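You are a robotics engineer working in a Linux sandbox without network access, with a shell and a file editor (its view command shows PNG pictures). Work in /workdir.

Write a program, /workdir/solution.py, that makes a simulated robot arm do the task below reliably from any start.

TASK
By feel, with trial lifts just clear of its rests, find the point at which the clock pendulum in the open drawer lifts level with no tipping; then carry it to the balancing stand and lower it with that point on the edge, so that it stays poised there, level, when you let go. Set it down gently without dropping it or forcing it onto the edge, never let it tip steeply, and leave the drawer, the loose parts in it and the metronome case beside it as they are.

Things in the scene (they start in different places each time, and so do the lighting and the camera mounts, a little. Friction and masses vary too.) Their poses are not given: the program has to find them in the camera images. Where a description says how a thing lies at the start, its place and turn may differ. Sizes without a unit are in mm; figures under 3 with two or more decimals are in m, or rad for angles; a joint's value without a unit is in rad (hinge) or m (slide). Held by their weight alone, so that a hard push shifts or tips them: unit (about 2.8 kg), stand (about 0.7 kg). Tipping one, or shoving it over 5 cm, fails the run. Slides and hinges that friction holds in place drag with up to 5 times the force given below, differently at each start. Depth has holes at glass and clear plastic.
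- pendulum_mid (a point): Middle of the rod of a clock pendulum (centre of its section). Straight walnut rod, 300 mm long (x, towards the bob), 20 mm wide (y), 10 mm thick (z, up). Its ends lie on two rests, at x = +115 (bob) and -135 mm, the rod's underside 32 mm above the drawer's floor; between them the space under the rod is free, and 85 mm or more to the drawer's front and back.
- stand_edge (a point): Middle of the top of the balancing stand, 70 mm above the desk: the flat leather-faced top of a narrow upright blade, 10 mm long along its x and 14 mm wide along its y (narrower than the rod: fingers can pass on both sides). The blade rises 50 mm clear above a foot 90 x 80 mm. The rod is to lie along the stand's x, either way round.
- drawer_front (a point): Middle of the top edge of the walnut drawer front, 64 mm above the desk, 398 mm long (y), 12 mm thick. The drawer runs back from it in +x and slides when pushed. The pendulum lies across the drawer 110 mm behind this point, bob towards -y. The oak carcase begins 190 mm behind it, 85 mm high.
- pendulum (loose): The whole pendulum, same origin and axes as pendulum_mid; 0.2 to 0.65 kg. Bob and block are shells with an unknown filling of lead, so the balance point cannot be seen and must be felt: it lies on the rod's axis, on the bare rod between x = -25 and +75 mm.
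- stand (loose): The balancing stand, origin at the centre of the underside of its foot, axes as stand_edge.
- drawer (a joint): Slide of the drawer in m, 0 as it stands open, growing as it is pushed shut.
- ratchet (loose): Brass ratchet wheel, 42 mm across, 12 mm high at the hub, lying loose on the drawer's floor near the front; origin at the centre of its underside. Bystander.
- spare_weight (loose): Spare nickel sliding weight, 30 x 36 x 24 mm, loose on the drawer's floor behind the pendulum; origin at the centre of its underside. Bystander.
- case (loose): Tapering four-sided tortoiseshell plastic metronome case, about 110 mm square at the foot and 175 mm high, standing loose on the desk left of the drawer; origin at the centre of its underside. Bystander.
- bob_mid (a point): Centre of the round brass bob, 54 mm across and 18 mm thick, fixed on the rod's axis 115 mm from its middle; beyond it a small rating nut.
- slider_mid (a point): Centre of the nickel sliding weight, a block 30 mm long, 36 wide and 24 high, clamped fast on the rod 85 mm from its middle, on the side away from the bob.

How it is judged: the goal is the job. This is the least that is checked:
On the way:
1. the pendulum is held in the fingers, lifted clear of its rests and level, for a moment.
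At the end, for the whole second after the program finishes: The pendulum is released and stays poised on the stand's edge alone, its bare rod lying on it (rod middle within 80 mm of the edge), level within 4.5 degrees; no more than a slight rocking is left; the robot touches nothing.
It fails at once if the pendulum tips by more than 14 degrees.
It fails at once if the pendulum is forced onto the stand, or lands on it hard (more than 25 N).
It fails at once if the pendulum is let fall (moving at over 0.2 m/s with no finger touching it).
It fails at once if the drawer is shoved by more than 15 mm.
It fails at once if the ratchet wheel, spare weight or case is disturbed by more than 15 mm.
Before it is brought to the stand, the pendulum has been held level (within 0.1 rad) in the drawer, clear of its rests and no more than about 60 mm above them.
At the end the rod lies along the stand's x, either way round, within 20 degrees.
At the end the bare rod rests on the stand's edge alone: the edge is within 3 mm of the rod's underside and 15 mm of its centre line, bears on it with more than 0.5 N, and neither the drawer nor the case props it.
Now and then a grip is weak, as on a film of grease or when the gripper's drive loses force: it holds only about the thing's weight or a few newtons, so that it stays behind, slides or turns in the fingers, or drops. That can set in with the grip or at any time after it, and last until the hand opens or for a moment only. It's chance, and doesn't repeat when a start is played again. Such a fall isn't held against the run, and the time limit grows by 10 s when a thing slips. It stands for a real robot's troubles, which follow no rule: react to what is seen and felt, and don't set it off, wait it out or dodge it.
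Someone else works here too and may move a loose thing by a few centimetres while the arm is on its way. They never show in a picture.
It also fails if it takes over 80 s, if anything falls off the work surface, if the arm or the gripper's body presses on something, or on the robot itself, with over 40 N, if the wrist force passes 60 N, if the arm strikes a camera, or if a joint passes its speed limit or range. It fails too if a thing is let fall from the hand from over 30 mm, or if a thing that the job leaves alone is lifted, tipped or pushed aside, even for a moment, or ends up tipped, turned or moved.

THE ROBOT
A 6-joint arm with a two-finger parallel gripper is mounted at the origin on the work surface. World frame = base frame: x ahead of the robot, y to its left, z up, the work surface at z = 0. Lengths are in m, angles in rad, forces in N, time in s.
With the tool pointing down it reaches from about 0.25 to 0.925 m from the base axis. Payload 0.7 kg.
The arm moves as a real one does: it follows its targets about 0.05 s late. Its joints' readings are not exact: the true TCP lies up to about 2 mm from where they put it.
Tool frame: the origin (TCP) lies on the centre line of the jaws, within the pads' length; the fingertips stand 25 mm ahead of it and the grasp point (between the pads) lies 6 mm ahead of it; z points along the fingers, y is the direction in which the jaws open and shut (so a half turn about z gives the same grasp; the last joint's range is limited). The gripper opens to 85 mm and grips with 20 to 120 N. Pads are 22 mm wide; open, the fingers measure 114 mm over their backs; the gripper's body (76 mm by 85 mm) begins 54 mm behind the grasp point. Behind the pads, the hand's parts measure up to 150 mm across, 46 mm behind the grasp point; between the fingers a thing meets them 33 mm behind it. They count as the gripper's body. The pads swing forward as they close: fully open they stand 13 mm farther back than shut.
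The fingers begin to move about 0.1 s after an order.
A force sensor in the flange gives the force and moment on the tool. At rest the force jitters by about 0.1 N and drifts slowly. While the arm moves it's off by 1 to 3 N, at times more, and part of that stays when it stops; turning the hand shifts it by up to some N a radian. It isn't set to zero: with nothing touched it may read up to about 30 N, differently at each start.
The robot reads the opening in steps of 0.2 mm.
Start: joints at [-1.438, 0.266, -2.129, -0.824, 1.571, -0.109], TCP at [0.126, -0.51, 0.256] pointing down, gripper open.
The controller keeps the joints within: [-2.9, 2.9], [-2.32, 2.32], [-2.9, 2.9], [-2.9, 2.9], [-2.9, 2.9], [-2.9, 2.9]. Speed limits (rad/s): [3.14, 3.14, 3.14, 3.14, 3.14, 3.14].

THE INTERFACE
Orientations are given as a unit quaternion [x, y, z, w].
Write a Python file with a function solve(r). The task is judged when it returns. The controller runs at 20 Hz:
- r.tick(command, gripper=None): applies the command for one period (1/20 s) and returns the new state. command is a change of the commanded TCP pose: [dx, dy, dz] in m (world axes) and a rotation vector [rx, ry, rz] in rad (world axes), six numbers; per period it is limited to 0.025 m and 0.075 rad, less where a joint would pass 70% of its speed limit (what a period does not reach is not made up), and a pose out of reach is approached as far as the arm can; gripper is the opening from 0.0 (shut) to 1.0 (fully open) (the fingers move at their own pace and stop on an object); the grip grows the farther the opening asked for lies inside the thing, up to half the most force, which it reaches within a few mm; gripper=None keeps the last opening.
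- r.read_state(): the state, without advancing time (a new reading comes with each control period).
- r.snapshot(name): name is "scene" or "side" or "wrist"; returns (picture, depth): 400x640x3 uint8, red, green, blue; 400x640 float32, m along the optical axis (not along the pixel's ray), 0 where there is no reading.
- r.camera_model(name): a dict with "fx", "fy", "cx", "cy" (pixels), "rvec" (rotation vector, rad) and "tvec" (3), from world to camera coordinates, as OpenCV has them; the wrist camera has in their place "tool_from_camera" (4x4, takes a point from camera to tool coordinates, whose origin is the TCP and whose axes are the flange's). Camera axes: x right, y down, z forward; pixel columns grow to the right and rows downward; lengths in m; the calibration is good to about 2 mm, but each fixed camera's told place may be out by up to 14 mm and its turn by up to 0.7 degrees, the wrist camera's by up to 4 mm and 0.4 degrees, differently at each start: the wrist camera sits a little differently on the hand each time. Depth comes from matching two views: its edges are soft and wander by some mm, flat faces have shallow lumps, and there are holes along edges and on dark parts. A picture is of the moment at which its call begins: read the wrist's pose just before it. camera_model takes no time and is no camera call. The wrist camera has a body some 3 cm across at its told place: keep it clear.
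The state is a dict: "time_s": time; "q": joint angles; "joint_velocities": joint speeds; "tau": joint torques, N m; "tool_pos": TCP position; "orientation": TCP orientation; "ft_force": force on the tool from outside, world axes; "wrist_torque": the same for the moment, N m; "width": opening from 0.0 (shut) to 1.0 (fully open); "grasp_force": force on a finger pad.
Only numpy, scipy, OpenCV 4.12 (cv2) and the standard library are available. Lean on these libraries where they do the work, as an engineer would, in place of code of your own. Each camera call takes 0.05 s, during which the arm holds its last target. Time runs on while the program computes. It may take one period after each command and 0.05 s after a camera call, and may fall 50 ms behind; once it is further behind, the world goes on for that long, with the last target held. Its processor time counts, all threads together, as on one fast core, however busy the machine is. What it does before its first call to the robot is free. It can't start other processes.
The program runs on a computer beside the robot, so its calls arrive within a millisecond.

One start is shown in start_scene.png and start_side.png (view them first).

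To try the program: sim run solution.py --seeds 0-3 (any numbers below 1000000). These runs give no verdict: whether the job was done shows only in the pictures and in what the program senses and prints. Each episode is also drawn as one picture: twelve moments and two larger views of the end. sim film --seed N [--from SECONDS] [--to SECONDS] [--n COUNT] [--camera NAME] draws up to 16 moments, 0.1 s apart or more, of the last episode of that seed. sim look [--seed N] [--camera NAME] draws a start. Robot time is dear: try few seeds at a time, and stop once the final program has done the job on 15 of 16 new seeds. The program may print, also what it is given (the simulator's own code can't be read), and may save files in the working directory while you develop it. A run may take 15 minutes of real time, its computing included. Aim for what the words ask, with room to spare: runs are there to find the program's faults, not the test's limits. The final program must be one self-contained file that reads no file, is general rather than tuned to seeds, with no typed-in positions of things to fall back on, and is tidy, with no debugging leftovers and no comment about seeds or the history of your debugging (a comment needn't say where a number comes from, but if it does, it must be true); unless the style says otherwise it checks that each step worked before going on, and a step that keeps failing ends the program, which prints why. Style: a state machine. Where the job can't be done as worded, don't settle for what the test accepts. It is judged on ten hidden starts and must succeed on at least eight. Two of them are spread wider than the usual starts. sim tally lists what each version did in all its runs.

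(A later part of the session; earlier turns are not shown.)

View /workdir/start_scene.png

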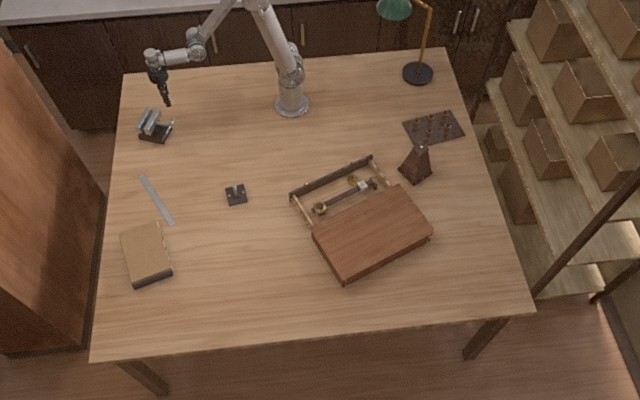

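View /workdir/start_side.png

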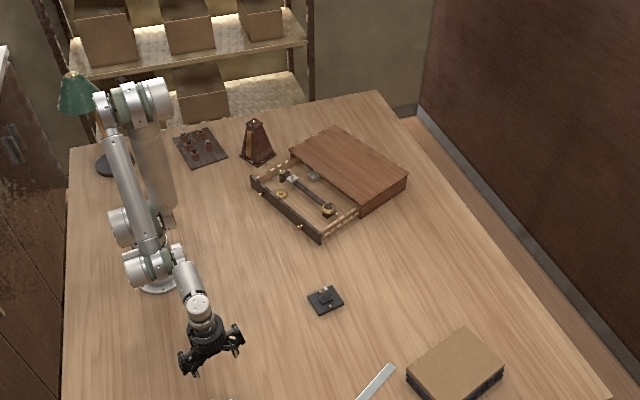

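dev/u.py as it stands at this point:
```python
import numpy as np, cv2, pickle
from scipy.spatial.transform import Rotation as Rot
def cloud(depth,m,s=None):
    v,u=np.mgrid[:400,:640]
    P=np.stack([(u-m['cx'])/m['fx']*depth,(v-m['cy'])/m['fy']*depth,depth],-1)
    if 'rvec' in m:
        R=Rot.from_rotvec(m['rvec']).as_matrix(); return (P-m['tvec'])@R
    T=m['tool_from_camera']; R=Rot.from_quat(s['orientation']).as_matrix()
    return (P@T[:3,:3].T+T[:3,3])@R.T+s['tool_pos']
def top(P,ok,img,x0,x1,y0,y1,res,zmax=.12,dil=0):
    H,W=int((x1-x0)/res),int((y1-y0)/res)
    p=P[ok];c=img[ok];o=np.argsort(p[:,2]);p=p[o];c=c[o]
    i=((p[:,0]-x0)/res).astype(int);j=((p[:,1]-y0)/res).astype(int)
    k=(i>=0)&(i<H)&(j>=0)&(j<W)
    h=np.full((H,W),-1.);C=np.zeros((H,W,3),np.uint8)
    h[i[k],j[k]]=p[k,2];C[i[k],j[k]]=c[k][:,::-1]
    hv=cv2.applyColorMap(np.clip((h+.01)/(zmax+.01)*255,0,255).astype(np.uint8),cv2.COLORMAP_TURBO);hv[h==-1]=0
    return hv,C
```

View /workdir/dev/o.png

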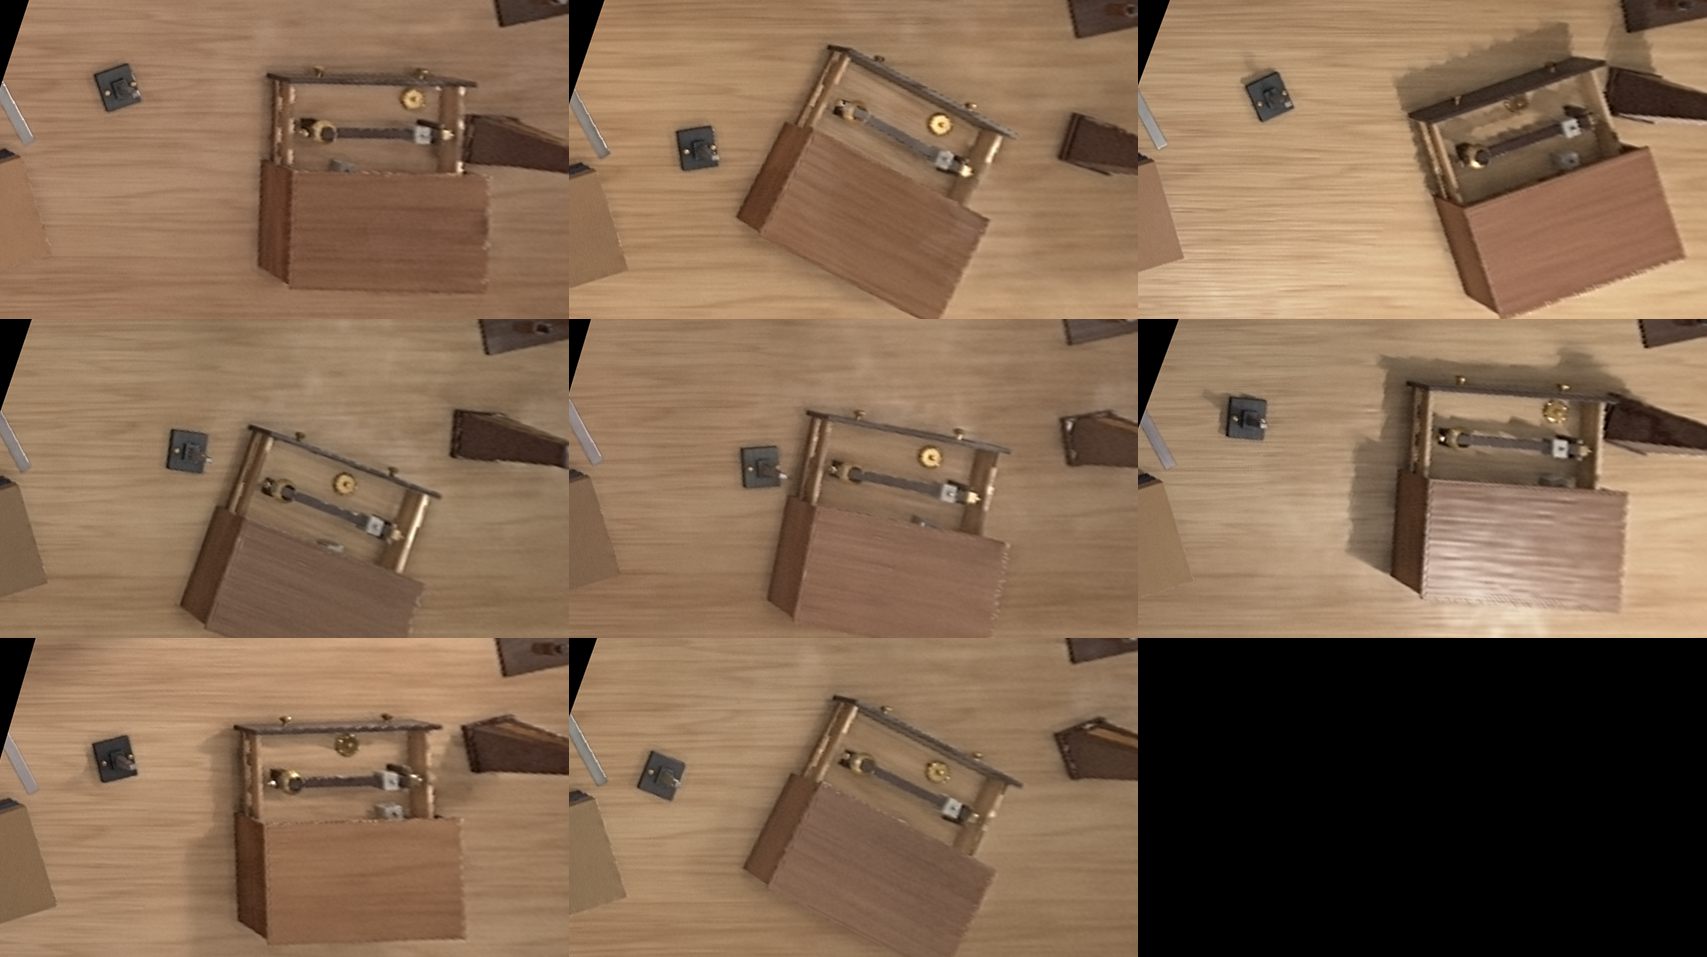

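```bash
cd /workdir/dev; cat > co.py <<'E'
import numpy as np, cv2
from scipy import ndimage as ndi
from scipy.spatial.transform import Rotation as Rot
def cloud(depth,m):
    v,u=np.mgrid[:400,:640]
    P=np.stack([(u-m['cx'])/m['fx']*depth,(v-m['cy'])/m['fy']*depth,depth],-1)
    R=Rot.from_rotvec(m['rvec']).as_matrix(); return (P-m['tvec'])@R
def level(P,ok):
    p=P[ok]; p=p[(p[:,0]>.15)&(p[:,0]<1)&(abs(p[:,1])<.65)&(abs(p[:,2])<.06)][::7]
    A=np.c_[p[:,:2],np.ones(len(p))];k=np.ones(len(p),bool)
    for t in(.02,.012,.008,.008):
        c=np.linalg.lstsq(A[k],p[k,2],rcond=None)[0];k=abs(A@c-p[:,2])<t
    return P[...,2]-P[...,:2]@c[:2]-c[2]
def coarse(im,dp,m):
    P=cloud(dp,m);ok=dp>0;h=level(P,ok)
    res=.005;x0,y0=.1,-.9
    ij=((P[...,:2]-[x0,y0])/res).astype(int);ok&=(ij>=0).all(-1)&(ij[...,0]<220)&(ij[...,1]<360)
    def occ(k):
        g=np.zeros((220,360),np.uint8);g[ij[k&ok][:,0],ij[k&ok][:,1]]=1;return g
    g=occ(abs(h-.085)<.012);g=cv2.morphologyEx(g,cv2.MORPH_CLOSE,np.ones((3,3)));g=cv2.morphologyEx(g,cv2.MORPH_OPEN,np.ones((7,7)))
    L,n=ndi.label(g);k=np.argmax(np.bincount(L.ravel())[1:])+1
    pts=(np.argwhere(L==k)+.5)*res+[x0,y0]
    (cx,cy),(a,b),an=cv2.minAreaRect(pts.astype('f'));an=np.radians(an)
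    if a>b: an+=np.pi/2;a,b=b,a
    ex=np.array([np.cos(an),np.sin(an)]);c=np.array([cx,cy])
    if ex@c<0: ex=-ex
    mid=c-ex*(a/2+.08)
    # stand
    gray=im.astype('f').mean(-1);desk=np.median(gray[ok&(abs(h)<.01)])
    dark=(im[...,0]<.55*np.median(im[...,0][ok&(abs(h)<.01)]))&(im[...,0]<1.15*im[...,2].astype('f')+5)
    dark=cv2.morphologyEx(dark.astype(np.uint8),cv2.MORPH_CLOSE,np.ones((3,3)))
    L,n=ndi.label(dark);out=[]
    R=Rot.from_rotvec(m['rvec']).as_matrix();o=-R.T@m['tvec']
    for i,sl in enumerate(ndi.find_objects(L)):
        k=L[sl]==i+1
        if k.sum()<120 or k.sum()>3000: continue
        q=P[sl][k&ok[sl]]
        if len(q)<30: continue
        hh=h[sl][k&ok[sl]]
        r=cv2.minAreaRect(q[:,:2].astype('f'))
        out.append((np.round(r[0],3),np.round(r[1],3),round(r[2]),k.sum(),np.round(np.percentile(hh,[10,50,95]),3)))
    return mid,np.arctan2(ex[1],ex[0]),(a,b),out
if __name__=='__main__':
    import pickle
    for i in range(8):
        d=pickle.load(open(f's{i}.pkl','rb'))
        for n in('side','scene'):
            (im,dp),m=d[n];o=coarse(im,dp,m);print(i,n,np.round(o[0],3),round(o[1],3),np.round(o[2],3))
            for s in o[3]:print('     ',*s)
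E
python3 co.py
```

```text
0 side [0.535 0.192] -0.016 [0.242 0.406]
      [ 0.446 -0.334] [0.081 0.072] 15 474 [0.007 0.013 0.03 ]
      [ 0.14  -0.514] [0.096 0.052] 26 1240 [0.324 0.397 0.414]
      [ 0.761 -0.675] [0.125 0.007] 17 126 [0.028 0.037 0.045]
0 scene [0.525 0.203] -0.036 [0.255 0.404]
1 side [0.534 0.102] -0.491 [0.25  0.423]
      [ 0.576 -0.317] [0.078 0.074] 12 421 [0.009 0.014 0.034]
      [ 0.151 -0.51 ] [0.112 0.055] 16 1052 [0.31  0.398 0.413]
      [ 0.779 -0.667] [0.164 0.009] 18 155 [0.025 0.034 0.045]
1 scene [0.512 0.106] -0.457 [0.254 0.407]
      [ 0.136 -0.475] [0.05  0.064] 49 196 [0.34  0.389 0.412]
      [ 0.132 -0.571] [0.052 0.078] 30 186 [0.021 0.035 0.087]
      [ 0.569 -0.303] [0.088 0.066] 10 226 [0.011 0.02  0.04 ]
2 side [0.549 0.232] 0.31 [0.247 0.407]
      [ 0.132 -0.118] [0.098 0.067] 85 967 [0.705 0.716 0.741]
      [ 0.101 -0.421] [0.015 0.154] 10 1875 [0.444 0.461 0.479]
      [ 0.47  -0.299] [0.094 0.072] 23 482 [0.003 0.011 0.042]
      [ 0.137 -0.522] [0.062 0.083] 89 1166 [0.316 0.4   0.43 ]
      [ 0.764 -0.688] [0.135 0.008] 17 136 [0.023 0.038 0.052]
2 scene [0.547 0.246] 0.346 [0.255 0.409]
      [ 0.144 -0.509] [0.091 0.055] 9 333 [0.34  0.399 0.455]
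      [ 0.13  -0.608] [0.118 0.072] 86 571 [0.021 0.068 0.099]
      [ 0.48  -0.283] [0.081 0.063] 22 214 [0.01  0.018 0.038]
      [ 0.828 -0.582] [0.016 0.139] 18 131 [0.01  0.023 0.04 ]
3 side [0.659 0.118] -0.338 [0.254 0.419]
      [ 0.116 -0.132] [0.022 0.035] 38 133 [0.708 0.72  0.742]
      [ 0.547 -0.174] [0.069 0.082] 81 383 [0.007 0.013 0.027]
      [ 0.146 -0.507] [0.076 0.102] 87 1392 [0.317 0.398 0.417]
3 scene [0.653 0.109] -0.346 [0.25  0.408]
      [ 0.156 -0.514] [0.062 0.056] 1 213 [0.357 0.396 0.417]
      [ 0.137 -0.595] [0.058 0.061] 54 154 [0.029 0.04  0.077]
      [ 0.553 -0.173] [0.06  0.081] 86 193 [0.013 0.022 0.039]
4 side [0.59  0.095] -0.16 [0.254 0.41 ]
      [ 0.131 -0.524] [0.072 0.036] 38 174 [0.392 0.401 0.404]
4 scene [0.587 0.103] -0.18 [0.258 0.405]
5 side [0.513 0.182] -0.058 [0.249 0.416]
      [ 0.124 -0.127] [0.062 0.055] 87 808 [0.71  0.719 0.739]
      [ 0.469 -0.362] [0.072 0.085] 82 556 [0.01  0.017 0.037]
      [ 0.147 -0.51 ] [0.115 0.05 ] 21 1361 [0.324 0.393 0.416]
      [ 0.77  -0.672] [0.14  0.005] 18 145 [0.016 0.029 0.048]
5 scene [0.507 0.16 ] -0.045 [0.258 0.41 ]
      [ 0.137 -0.513] [0.075 0.064] 39 341 [0.332 0.397 0.449]
      [ 0.126 -0.626] [0.115 0.065] 79 417 [0.026 0.086 0.114]
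      [ 0.476 -0.381] [0.063 0.072] 86 185 [0.    0.01  0.041]
6 side [0.547 0.13 ] -0.0 [0.25  0.405]
      [ 0.116 -0.125] [0.021 0.033] 33 145 [0.714 0.724 0.738]
      [ 0.516 -0.345] [0.075 0.075] 18 426 [0.008 0.015 0.037]
      [ 0.149 -0.504] [0.108 0.062] 15 1075 [0.314 0.39  0.408]
6 scene [0.54  0.114] 0.017 [0.251 0.403]
      [ 0.106 -0.353] [0.039 0.019] 81 149 [0.474 0.482 0.488]
      [ 0.157 -0.507] [0.072 0.054] 19 230 [0.34  0.386 0.416]
      [ 0.148 -0.594] [0.037 0.069] 23 187 [0.02  0.042 0.084]
7 side [0.567 0.129] -0.481 [0.252 0.431]
      [ 0.149 -0.492] [0.127 0.049] 40 1279 [0.313 0.398 0.423]
      [ 0.557 -0.387] [0.074 0.08 ] 70 394 [0.006 0.013 0.022]
7 scene [0.557 0.124] -0.478 [0.262 0.416]
```

```bash
cd /workdir/dev; (sed '/^if __name__/,$d' co.py; cat <<'E'
import pickle,os
def down(yaw): return Rot.from_euler('z',yaw)*Rot.from_euler('x',np.pi)
def solve(r):
    s=r.read_state()
    im,dp=r.snapshot('side');mid,an,_,out=coarse(im,dp,r.camera_model('side'))
    st=[o[0] for o in out if o[4][1]<.025 and o[1].min()>.05][0]
    C=dict(p=s['tool_pos'].copy(),R=Rot.from_quat(s['orientation']));log=[];shots=[]
    def tick(p,R,g=None):
        s=r.tick(np.r_[p-C['p'],(R*C['R'].inv()).as_rotvec()],g);C['p']=p;C['R']=R;s['cmd']=p;log.append(s);return s
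    def move(p,yaw,v=.3,w=1.1):
        p=np.array(p,float);p0=C['p'];y0=C.get('yaw');
        if y0 is None: x=C['R'].as_matrix()[:,0];y0=np.arctan2(x[1],x[0])
        n=int(max(np.linalg.norm(p-p0)/v*1.57,abs(yaw-y0)/w*1.57,.4)*20)
        for i in range(1,n+1):
            a=.5-.5*np.cos(np.pi*i/n);tick(p0+a*(p-p0),down(y0+a*(yaw-y0)))
        C['yaw']=yaw
    def hold(n,g=None):
        for i in range(n): tick(C['p'],C['R'],g)
    def shot(tag):
        hold(6);s=r.read_state();shots.append((tag,s,r.snapshot('wrist')));print(tag,s['time_s'],s['q'].round(2),(s['tool_pos']-C['p']).round(4))
    move([st[0]-.03,st[1],.2],0);shot('st20')
    move([st[0]-.03,st[1],.12],0);shot('st12')
    move([st[0]-.03,st[1],.24],0)
    move([*mid,.24],an+np.pi/2);shot('p24')
    move([*mid,.16],an+np.pi/2);shot('p16')
    move([*(mid-.03*np.array([np.cos(an),np.sin(an)])),.16],an);shot('x16')
    i=0
    while os.path.exists(f'/workdir/dev/w{i}.pkl'): i+=1
    pickle.dump((shots,log,r.camera_model('wrist'),mid,an,st),open(f'/workdir/dev/w{i}.pkl','wb'))
E
) > c1.py; cd ..; sim run dev/c1.py --seeds 0-2
cd dev; cat > v2.py <<'E'
from u import *
import sys
shots,log,m,mid,an,st=pickle.load(open(f'w{sys.argv[1]}.pkl','rb'))
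rows=[]
for tag,s,(im,dp) in shots:
    P=cloud(dp,m,s);hv=cv2.applyColorMap(np.clip((P[...,2]+.01)/.11*255,0,255).astype(np.uint8),cv2.COLORMAP_TURBO);hv[dp==0]=0
    rows.append(np.vstack([im[...,::-1],hv]))
rows.append(rows[0]*0)
cv2.imwrite('o.png',np.vstack([np.hstack(rows[:3]),np.hstack(rows[3:6])]))
E
python3 v2.py 0
```

View /workdir/dev/o.png

```text
seed 0: ran (11.35 s)
  peaks (forces smoothed over 0.04 s; joint_speed as a share of its limit): {'wrist_N': 2.31, 'joint_speed': 0.35}
  printed:
    st20 2.2 [-0.79  0.39 -2.18 -1.    1.57 -0.79] [0.     0.0001 0.0006]
    st12 2.95 [-0.79  0.59 -2.24 -1.26  1.57 -0.79] [ 0.0009 -0.0007 -0.0004]
    p24 6.7 [ 0.25  0.37 -2.04 -0.83  1.57 -1.29] [-0.0002 -0.0002  0.0004]
    p16 7.45 [ 0.25  0.53 -2.11 -1.07  1.57 -1.29] [ 0.0007  0.0001 -0.0008]
    x16 10.0 [ 0.27  0.49 -2.2  -1.12  1.57  0.29] [ 0.0001 -0.0003  0.0005]
seed 1: ran (11.45 s)
  peaks (forces smoothed over 0.04 s; joint_speed as a share of its limit): {'wrist_N': 2.31, 'joint_speed': 0.35}
  printed:
    st20 2.3 [-0.71  0.39 -2.18 -1.    1.57 -0.71] [0.     0.0001 0.0006]
    st12 3.05 [-0.71  0.59 -2.23 -1.26  1.57 -0.71] [ 0.0009 -0.0006 -0.0003]
    p24 6.8 [ 0.3   0.41 -1.96 -0.8   1.57 -1.59] [-0.0002 -0.0001  0.0004]
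    p16 7.55 [ 0.3   0.56 -2.03 -1.02  1.57 -1.59] [ 0.0006  0.0001 -0.0009]
    x16 10.1 [ 0.3   0.52 -2.13 -1.08  1.57 -0.02] [-0.0001  0.0002  0.0005]
seed 2: ran (11.25 s)
  peaks (forces smoothed over 0.04 s; joint_speed as a share of its limit): {'wrist_N': 2.29, 'joint_speed': 0.35}; upsets: ['stand was moved 19 mm at 2.0 s']
  printed:
    st20 2.75 [-0.62  0.54 -1.89 -0.86  1.57 -0.62] [ 0.     -0.0001  0.0004]
    st12 3.5 [-0.62  0.69 -1.94 -1.06  1.57 -0.62] [ 0.0005 -0.0004 -0.0011]
    p24 6.6 [ 0.07  0.32 -2.11 -0.86  1.57 -1.02] [-0.0002  0.0001  0.0006]
    p16 7.35 [ 0.07  0.5  -2.19 -1.11  1.57 -1.02] [ 0.0007  0.0002 -0.0006]
    x16 9.9 [ 0.1   0.47 -2.26 -1.16  1.57  0.58] [ 0.0001 -0.0004  0.0005]
seed 0 drawn, picture: /workdir/pics/film_11_0.png
seed 1 drawn, picture: /workdir/pics/film_11_1.png
seed 2 drawn, picture: /workdir/pics/film_11_2.png
3 run
```

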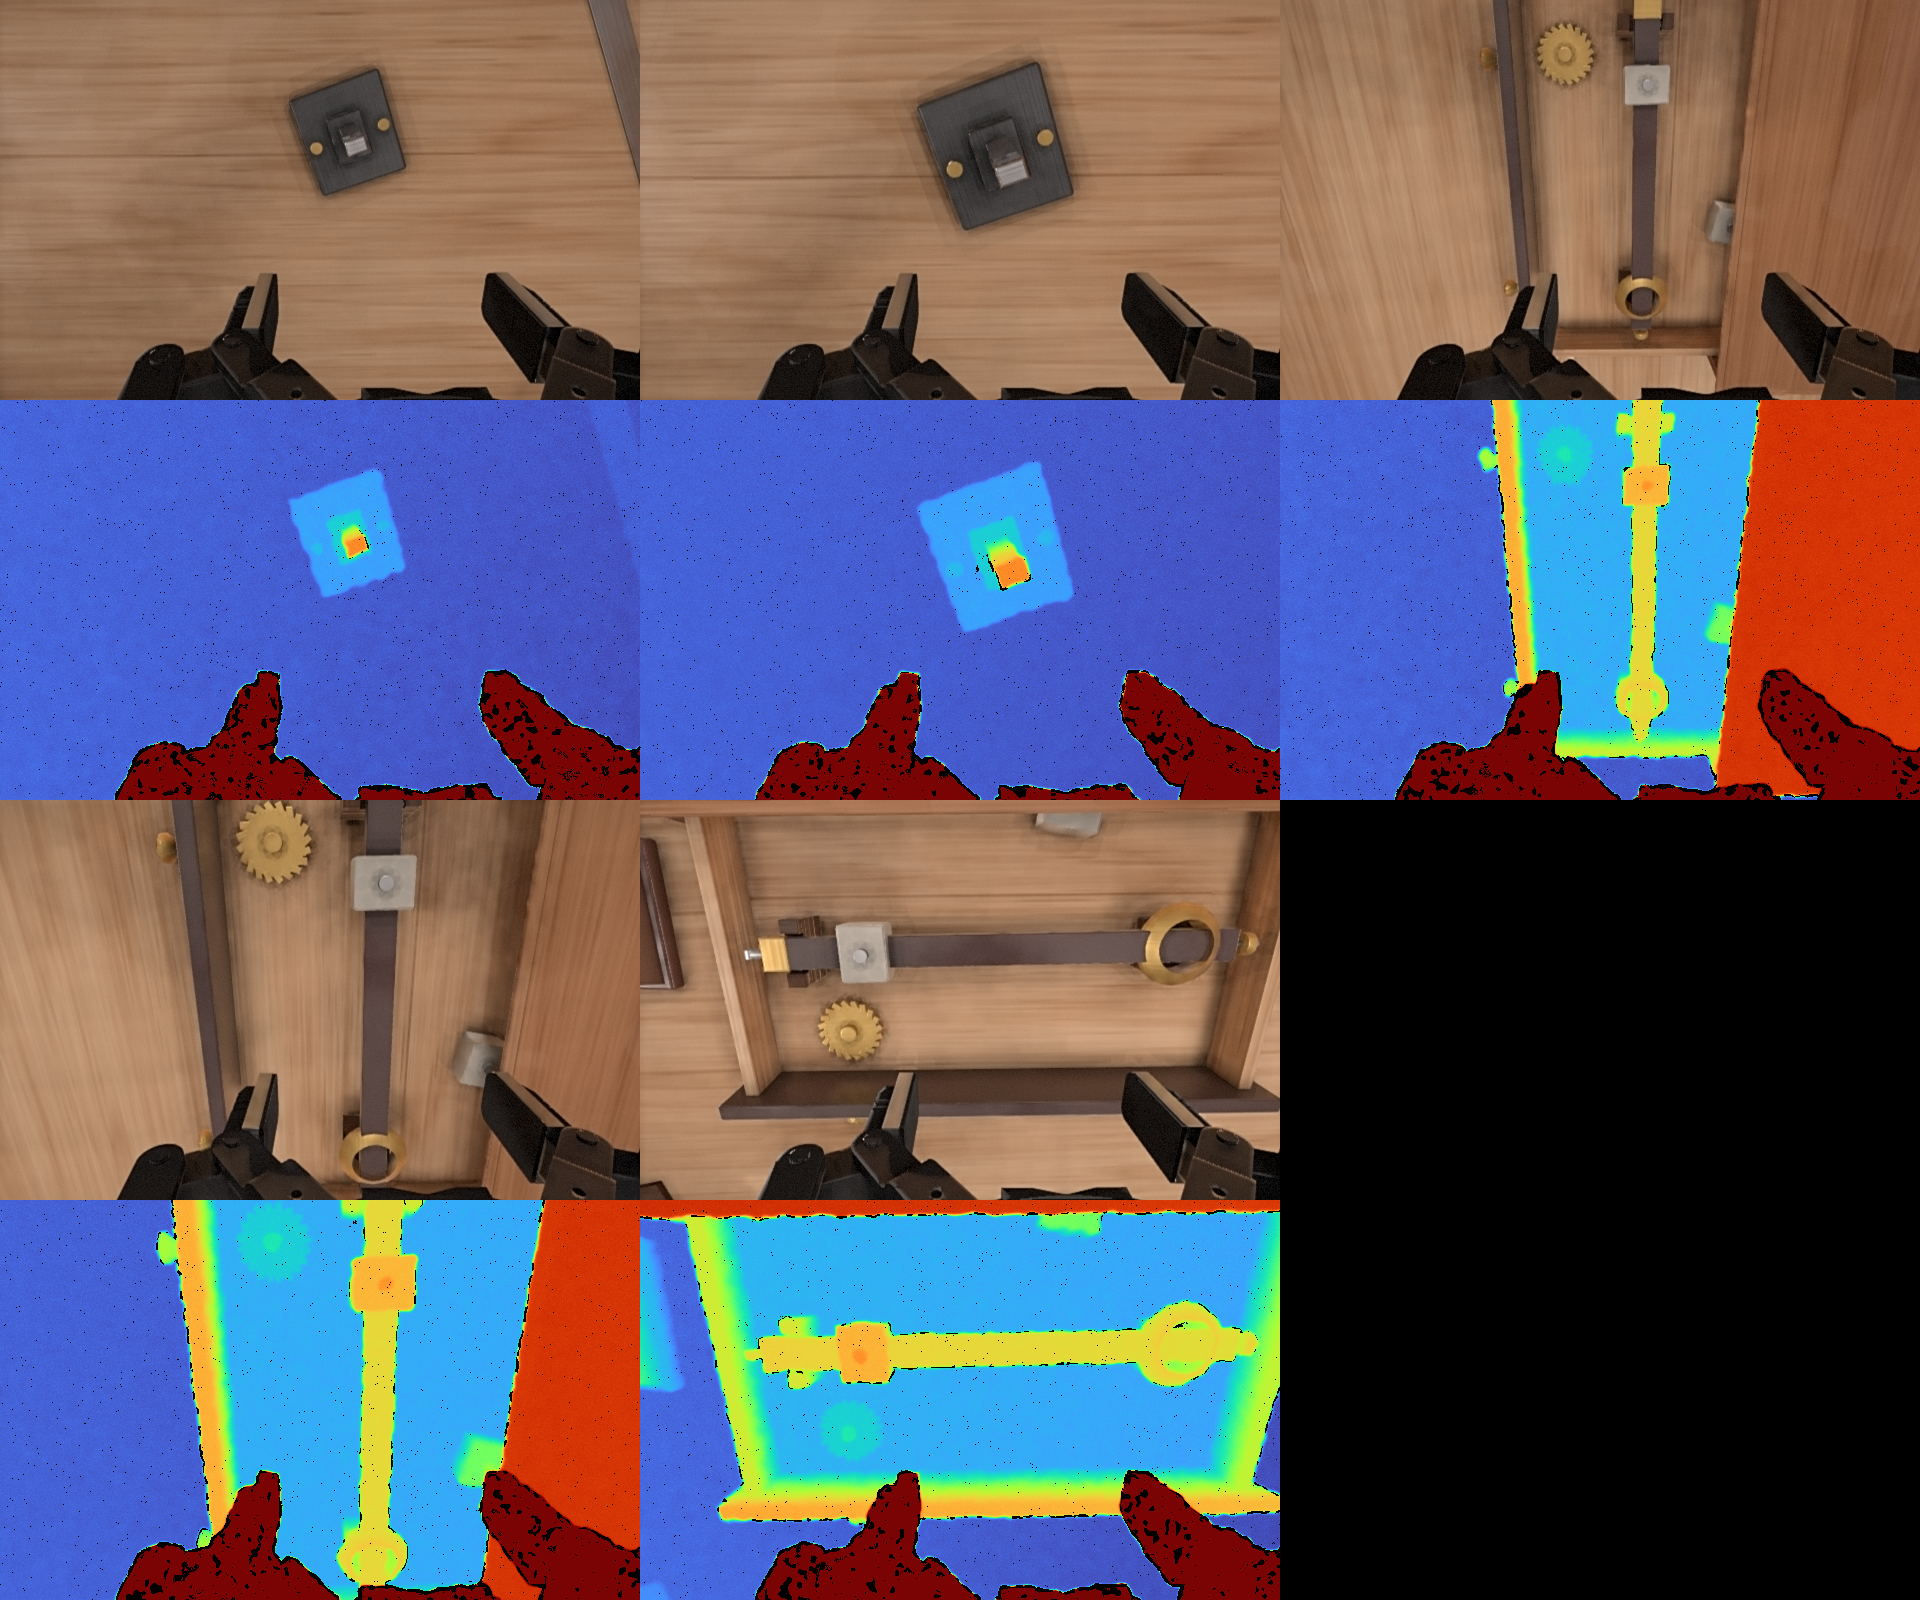

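```bash
cd /workdir/dev; cat > v3.py <<'E'
from u import *
np.set_printoptions(precision=4,suppress=True,linewidth=200)
rows=[]
for i in range(3):
    shots,log,m,mid,an,st=pickle.load(open(f'w{i}.pkl','rb'))
    print(m['tool_from_camera'][:3,3])
    for tag,s,(im,dp) in shots:
        P=cloud(dp,m,s);ok=(dp>0)&(P[...,2]<.1)
        if tag[:2]=='st':
            p=P[ok];near=np.linalg.norm(p[:,:2]-st,axis=1)<.1;p=p[near]
            t=p[p[:,2]>.064];f=p[(p[:,2]>.008)&(p[:,2]<.03)]
            print(tag,'desk',np.median(p[p[:,2]<.006,2]),'top',np.median(t,0),np.array(cv2.minAreaRect(t[:,:2].astype('f'))[1]),'foot',np.median(f[:,2]),np.hstack(cv2.minAreaRect(f[:,:2].astype('f'))))
            if tag=='st12':
                hv,C=top(P,ok,im,st[0]-.08,st[0]+.08,st[1]-.08,st[1]+.08,.0008,.08);rows.append(cv2.resize(np.hstack([hv,C]),None,fx=1.5,fy=1.5))
        if tag=='p24':
            c,s_=np.cos(an),np.sin(an);Q=(P-[*mid,0])@np.array([[c,-s_,0],[s_,c,0],[0,0,1]])
            hv,C=top(Q,ok,im,-.12,.12,-.21,.21,.0014,.09);rows.append(np.hstack([hv,C])[:,:600])
            q=Q[ok];k=(abs(q[:,0])<.03)&(abs(q[:,1])<.04);print('rod top',np.median(q[k&(q[:,2]>.04),2]),'floor',np.median(q[k&(q[:,2]<.03),2]))
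print([r.shape for r in rows])
cv2.imwrite('o.png',np.hstack([np.vstack([rows[i],rows[i+1]]) for i in (0,2,4)]))
shots,log,m,mid,an,st=pickle.load(open(f'w0.pkl','rb'))
for s in log[::2]: print(round(s['time_s'],2),s['tool_pos'],s['ft_force'].round(2),s['wrist_torque'])
E
python3 v3.py
```

View /workdir/dev/o.png

```text
[ 0.0777 -0.023  -0.1177]
st20 desk 0.001503697879928434 top [ 0.4562 -0.336   0.0708] [0.0115 0.0139] foot 0.013493791585781567 [ 0.4546 -0.3364  0.0921  0.0834 19.8492]
st12 desk 0.0013774977464179605 top [ 0.4548 -0.3372  0.0712] [0.1185 0.1143] foot 0.013398413218781095 [ 0.4343 -0.3168  0.117   0.1331 19.7533]
rod top 0.0571636253638306 floor 0.015452467581919205
[ 0.0777 -0.023  -0.1177]
st20 desk -0.0016823152538931185 top [ 0.5776 -0.3373  0.0682] [0.0108 0.0132] foot 0.010543391188842649 [ 0.5771 -0.3381  0.0901  0.0798  8.8033]
st12 desk -0.0013350019904017352 top [ 0.5764 -0.3373  0.0691] [0.0832 0.1596] foot 0.010817627322609769 [ 0.5657 -0.3112  0.1036  0.155  23.0269]
rod top 0.05420176670477796 floor 0.012075543667318916
[ 0.0777 -0.023  -0.1177]
st20 desk 0.0012381918892261368 top [ 0.4683 -0.2883  0.0707] [0.0129 0.097 ] foot 0.01330167538262049 [ 0.4669 -0.2885  0.0925  0.082  24.2808]
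st12 desk 0.001070949440272577 top [ 0.4667 -0.2892  0.0708] [0.1236 0.1047] foot 0.013054763980398218 [ 0.4576 -0.2706  0.0925  0.1226 24.7734]
rod top 0.056946286878488545 floor 0.015337174616315952
[(300, 600, 3), (171, 600, 3), (298, 600, 3), (171, 600, 3), (298, 600, 3), (171, 600, 3)]
Traceback (most recent call last):
  File "/workdir/dev/v3.py", line 20, in <module>
    cv2.imwrite('o.png',np.hstack([np.vstack([rows[i],rows[i+1]]) for i in (0,2,4)]))
                        ~~~~~~~~~^^^^^^^^^^^^^^^^^^^^^^^^^^^^^^^^^^^^^^^^^^^^^^^^^^^
ValueError: all the input array dimensions except for the concatenation axis must match exactly, but along dimension 0, the array at index 0 has size 471 and the array at index 1 has size 469
```

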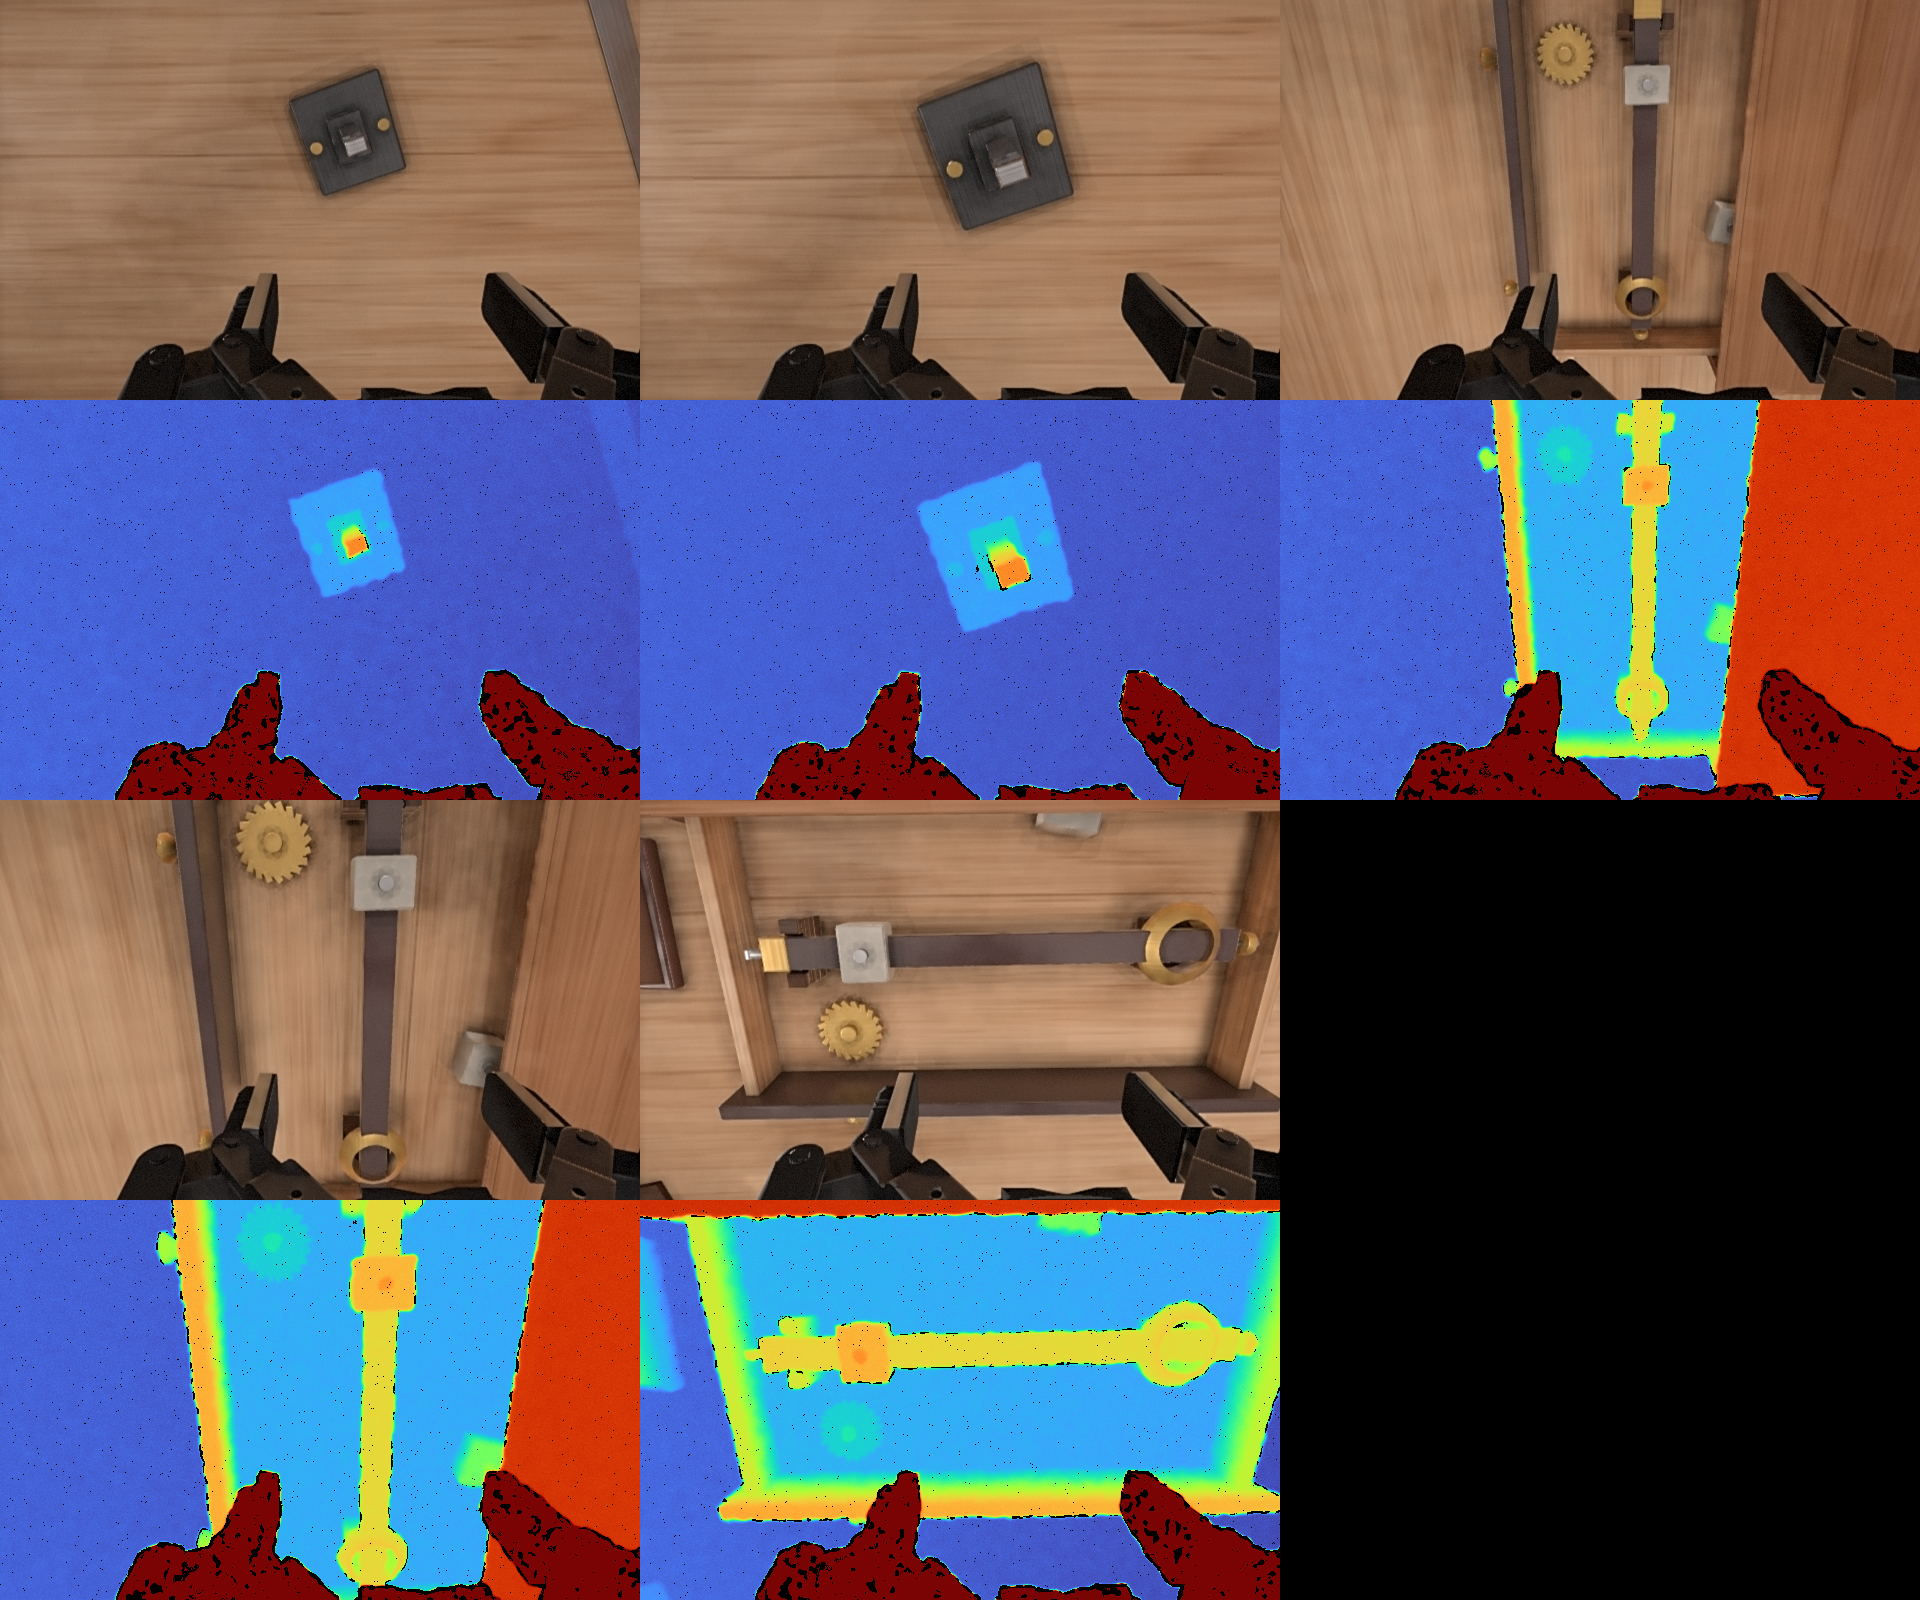

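```bash
cd /workdir/dev; sed -i 's/np.vstack(\[rows\[i\],rows\[i+1\]\])/np.vstack([rows[i][:298],rows[i+1]])/' v3.py; python3 v3.py | tail -105
```

View /workdir/dev/o.png

```text
st12 desk -0.0013350019904017352 top [ 0.5764 -0.3373  0.0691] [0.0832 0.1596] foot 0.010817627322609769 [ 0.5657 -0.3112  0.1036  0.155  23.0269]
rod top 0.05420176670477796 floor 0.012075543667318916
[ 0.0777 -0.023  -0.1177]
st20 desk 0.0012381918892261368 top [ 0.4683 -0.2883  0.0707] [0.0129 0.097 ] foot 0.01330167538262049 [ 0.4669 -0.2885  0.0925  0.082  24.2808]
st12 desk 0.001070949440272577 top [ 0.4667 -0.2892  0.0708] [0.1236 0.1047] foot 0.013054763980398218 [ 0.4576 -0.2706  0.0925  0.1226 24.7734]
rod top 0.056946286878488545 floor 0.015337174616315952
[(300, 600, 3), (171, 600, 3), (298, 600, 3), (171, 600, 3), (298, 600, 3), (171, 600, 3)]
0.1 [ 0.1257 -0.5094  0.2558] [  5.61  10.54 -17.86] [ 0.3714 -0.0229  0.107 ]
0.2 [ 0.1266 -0.5097  0.2562] [  4.03  10.95 -18.09] [0.3558 0.0426 0.104 ]
0.3 [ 0.1327 -0.5067  0.2549] [  3.93  10.29 -17.15] [0.3397 0.0563 0.0973]
0.4 [ 0.1434 -0.4995  0.2519] [  3.43  10.41 -17.23] [0.3401 0.0418 0.101 ]
0.5 [ 0.1577 -0.4907  0.2493] [  3.92  10.48 -17.38] [0.3318 0.0464 0.0953]
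0.6 [ 0.1749 -0.4804  0.2462] [  2.52  10.16 -17.8 ] [0.3191 0.0517 0.0898]
0.7 [ 0.1948 -0.4683  0.2429] [  1.79  10.33 -17.94] [0.2995 0.0741 0.0984]
0.8 [ 0.2168 -0.455   0.2403] [  1.63  10.71 -18.86] [0.2879 0.0867 0.0873]
0.9 [ 0.2404 -0.4409  0.2374] [  1.05   9.46 -18.15] [0.2854 0.0944 0.0859]
1.0 [ 0.2648 -0.4261  0.2329] [  1.43  10.28 -18.97] [0.2519 0.1089 0.0735]
1.1 [ 0.2894 -0.4112  0.2282] [  0.83   9.75 -18.45] [0.2363 0.115  0.0572]
1.2 [ 0.3131 -0.3961  0.2231] [  1.55  10.43 -18.47] [0.1901 0.0941 0.0577]
1.3 [ 0.3346 -0.3803  0.2168] [ -1.81   8.95 -18.55] [0.1934 0.11   0.0502]
1.4 [ 0.355  -0.3672  0.2123] [ -0.53  10.34 -18.64] [0.1603 0.094  0.0407]
1.5 [ 0.3734 -0.3561  0.2089] [ -0.49   9.4  -18.09] [0.1464 0.0954 0.0446]
1.6 [ 0.3887 -0.3468  0.2059] [ -0.91   9.   -17.95] [0.114  0.0806 0.0443]
1.7 [ 0.4008 -0.3399  0.2036] [ -1.3    7.58 -18.17] [0.0985 0.0922 0.0464]
1.8 [ 0.4096 -0.3357  0.2019] [ -1.5    7.66 -18.23] [0.0775 0.0815 0.029 ]
1.9 [ 0.414  -0.3337  0.2008] [ -0.87   7.47 -18.17] [0.0907 0.0834 0.0284]
2.0 [ 0.4148 -0.3337  0.2005] [ -1.38   7.22 -17.98] [0.0891 0.0976 0.0335]
2.1 [ 0.4149 -0.3339  0.2006] [ -1.51   7.35 -18.22] [0.0874 0.1046 0.0361]
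2.2 [ 0.415  -0.3339  0.2006] [ -1.71   7.53 -18.36] [0.0916 0.1033 0.0234]
2.35 [ 0.4168 -0.3357  0.1993] [ -1.26   7.13 -16.5 ] [0.0697 0.099  0.033 ]
2.45 [ 0.4191 -0.338   0.1819] [ -1.31   8.08 -16.48] [0.0989 0.0987 0.0259]
2.55 [ 0.4183 -0.3372  0.1493] [ -1.35   7.2  -18.52] [0.0981 0.0872 0.0325]
2.65 [ 0.4169 -0.3358  0.1239] [ -0.88   7.28 -19.98] [0.0901 0.0885 0.0304]
2.75 [ 0.4164 -0.3353  0.1187] [ -1.32   7.52 -17.28] [0.0729 0.0847 0.0346]
2.85 [ 0.4162 -0.3351  0.119 ] [ -1.47   6.84 -17.97] [0.0787 0.0913 0.0262]
2.95 [ 0.4159 -0.3347  0.1196] [ -0.95   7.33 -17.89] [0.0838 0.0784 0.0248]
3.1 [ 0.4155 -0.3343  0.1224] [ -0.31   7.68 -18.99] [0.0541 0.0653 0.0377]
3.2 [ 0.4126 -0.3315  0.1344] [ -2.04   7.01 -20.23] [0.1092 0.1131 0.035 ]
3.3 [ 0.4126 -0.3315  0.1612] [ -1.08   6.68 -19.53] [0.0772 0.0889 0.0374]
3.4 [ 0.4133 -0.3322  0.1938] [ -2.08   6.56 -17.34] [0.0712 0.0943 0.0367]
3.5 [ 0.4139 -0.3327  0.2224] [ -0.47   7.86 -18.22] [0.0825 0.0906 0.0322]
3.6 [ 0.4143 -0.3332  0.2392] [ -1.87   7.3  -17.88] [0.0721 0.0963 0.0392]
3.7 [ 0.4142 -0.333   0.2415] [ -1.5    7.5  -18.98] [0.0951 0.1074 0.0393]
3.8 [ 0.4153 -0.3315  0.2415] [ -1.43   6.42 -17.93] [0.0559 0.1093 0.0385]
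3.9 [ 0.4175 -0.3253  0.2402] [ -1.16   5.79 -18.93] [0.038  0.0908 0.0375]
4.0 [ 0.4194 -0.3144  0.2394] [ -2.52   6.99 -18.37] [0.0506 0.0987 0.029 ]
4.1 [ 0.4224 -0.3009  0.2398] [ -1.31   5.3  -18.04] [0.0221 0.0863 0.0288]
4.2 [ 0.426  -0.2847  0.2402] [ -0.9    4.97 -17.05] [0.0153 0.0776 0.0257]
4.3 [ 0.4302 -0.2659  0.2403] [ -1.38   5.07 -17.65] [-0.0014  0.0774  0.0093]
4.4 [ 0.4348 -0.2448  0.2404] [ -2.94   5.63 -17.94] [-0.0161  0.0732  0.0198]
4.5 [ 0.4399 -0.2215  0.2404] [ -1.8    4.73 -18.82] [-0.0186  0.0593  0.0329]
4.6 [ 0.4454 -0.1962  0.2405] [ -1.1    4.96 -18.08] [-0.0164  0.0392  0.0055]
4.7 [ 0.4513 -0.1694  0.2405] [ -2.44   2.49 -17.55] [-0.0421  0.0229  0.0022]
4.8 [ 0.4574 -0.1413  0.2406] [ -2.31   2.71 -18.8 ] [-0.0559  0.0086  0.0062]
4.9 [ 0.4638 -0.1123  0.2406] [ -1.02   1.86 -17.45] [-0.0728  0.0001  0.009 ]
5.0 [ 0.4699 -0.0826  0.2406] [ -0.42   1.44 -18.  ] [-0.0681 -0.0227  0.0011]
5.1 [ 0.4744 -0.0524  0.2408] [ -3.36   2.29 -19.76] [-0.0775 -0.0052 -0.0001]
5.2 [ 0.4809 -0.0229  0.2422] [ -0.97  -0.04 -19.28] [-0.0868 -0.0613 -0.0003]
5.3 [0.4873 0.006  0.2425] [  0.12   0.37 -18.83] [-0.0843 -0.0903  0.0021]
5.4 [0.4934 0.034  0.2425] [ -1.78   1.69 -19.83] [-0.1006 -0.0966 -0.0001]
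5.5 [0.4992 0.0606 0.2425] [ -1.54  -0.51 -17.95] [-0.0946 -0.1146 -0.0077]
5.6 [0.5047 0.0857 0.2425] [ -0.27   0.37 -17.4 ] [-0.0743 -0.1414 -0.0047]
5.7 [0.5098 0.1089 0.2426] [  0.41  -0.58 -17.32] [-0.0841 -0.1614  0.014 ]
5.8 [0.5144 0.1298 0.2426] [  1.16  -0.65 -17.7 ] [-0.078  -0.1596  0.0066]
5.9 [0.5185 0.1482 0.2426] [  0.72  -2.21 -16.95] [-0.0939 -0.16    0.0049]
6.0 [0.5224 0.164  0.2425] [  2.25   0.06 -17.3 ] [-0.0691 -0.2056  0.0113]
6.1 [0.5262 0.1768 0.2419] [  1.66  -0.05 -17.48] [-0.0697 -0.1947  0.0063]
6.2 [0.5289 0.1864 0.2411] [  1.52  -1.02 -17.64] [-0.0722 -0.228  -0.0007]
6.3 [0.5307 0.1928 0.2407] [  0.91  -1.36 -17.9 ] [-0.0543 -0.2215  0.0008]
6.4 [0.5316 0.1959 0.2405] [  1.57  -1.1  -18.17] [-0.0673 -0.2258  0.0072]
6.5 [0.5318 0.1963 0.2404] [  1.59  -0.99 -17.81] [-0.0839 -0.2191  0.0164]
6.6 [0.5318 0.1963 0.2404] [  1.54  -1.34 -17.77] [-0.0939 -0.2133  0.0008]
6.7 [0.5318 0.1963 0.2404] [  1.52  -1.16 -17.85] [-0.0843 -0.2137  0.0131]
6.85 [0.5332 0.1967 0.2387] [  2.27  -1.14 -15.36] [-0.0859 -0.2114 -0.0034]
6.95 [0.5361 0.1974 0.2216] [  1.43  -0.82 -15.17] [-0.076  -0.2161  0.0002]
7.05 [0.535  0.1971 0.189 ] [  1.7   -1.72 -17.43] [-0.0733 -0.1963  0.0026]
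7.15 [0.5333 0.1967 0.1636] [  2.09  -0.31 -18.69] [-0.0936 -0.2201  0.0045]
7.25 [0.5331 0.1966 0.1587] [  1.59  -0.52 -17.71] [-0.0644 -0.2307 -0.0016]
7.35 [0.5332 0.1966 0.1589] [  2.18  -0.69 -17.77] [-0.0738 -0.2341  0.001 ]
7.45 [0.5326 0.1965 0.1592] [  1.99  -0.91 -18.03] [-0.0912 -0.2297  0.0109]
7.6 [0.5322 0.1964 0.1601] [  2.11  -0.66 -18.21] [-0.0684 -0.2447 -0.0012]
7.7 [0.5318 0.1963 0.1603] [  1.82  -0.43 -18.36] [-0.0615 -0.2382  0.0019]
7.8 [0.5312 0.1961 0.1604] [  1.91  -0.09 -18.01] [-0.0777 -0.2324 -0.0098]
7.9 [0.5304 0.1959 0.1605] [  1.42   0.28 -17.69] [-0.0824 -0.2109 -0.0022]
8.0 [0.5293 0.1956 0.1605] [  0.59  -0.3  -17.91] [-0.0839 -0.1873 -0.0102]
8.1 [0.528  0.1954 0.1605] [  1.07   0.43 -17.59] [-0.0815 -0.1842 -0.0097]
8.2 [0.5264 0.1955 0.1605] [ -0.18   0.66 -17.71] [-0.0805 -0.1486 -0.0154]
8.3 [0.5246 0.1956 0.1605] [  0.65   0.44 -18.  ] [-0.0811 -0.1245  0.0008]
8.4 [0.5226 0.1957 0.1605] [ -0.42   0.98 -17.29] [-0.0719 -0.099  -0.0162]
8.5 [0.5205 0.1958 0.1605] [ -0.49   2.17 -18.04] [-0.0737 -0.0848 -0.0093]
8.6 [0.5184 0.1958 0.1605] [ -0.55   1.65 -18.54] [-0.0776 -0.059  -0.0051]
8.7 [0.5163 0.1959 0.1605] [ -1.2    2.38 -17.61] [-0.0434 -0.0281 -0.0031]
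8.8 [0.5141 0.196  0.1605] [ -0.73   3.98 -18.42] [-0.039  -0.0121 -0.0023]
8.9 [0.5121 0.1961 0.1605] [ -1.43   3.59 -18.39] [-0.0282  0.0161  0.0012]
9.0 [0.5101 0.1962 0.1605] [ -1.65   4.3  -17.33] [0.0166 0.0478 0.0106]
9.1 [0.5083 0.1963 0.1605] [ -1.8    5.5  -18.18] [0.0166 0.0406 0.009 ]
9.2 [0.5067 0.1963 0.1605] [ -1.08   5.38 -18.3 ] [0.0297 0.051  0.0188]
9.3 [0.5053 0.1964 0.1605] [ -1.13   6.19 -18.41] [0.057  0.0647 0.0223]
9.4 [0.5042 0.1964 0.1605] [ -1.63   6.64 -17.57] [0.0614 0.0684 0.0207]
9.5 [0.5033 0.1965 0.1605] [ -1.11   7.2  -18.21] [0.0906 0.0784 0.0163]
9.6 [0.5026 0.1965 0.1605] [ -0.4    6.87 -17.31] [0.0767 0.087  0.0306]
9.7 [0.5023 0.1967 0.1605] [ -0.78   7.   -17.97] [0.0858 0.0751 0.0226]
9.8 [0.5021 0.1968 0.1605] [ -0.76   7.21 -18.13] [0.071  0.0623 0.0215]
9.9 [0.5021 0.1969 0.1605] [ -0.88   7.21 -18.  ] [0.0731 0.0766 0.0181]
10.0 [0.502  0.1969 0.1605] [ -0.67   6.88 -17.88] [0.0845 0.0698 0.0246]
```

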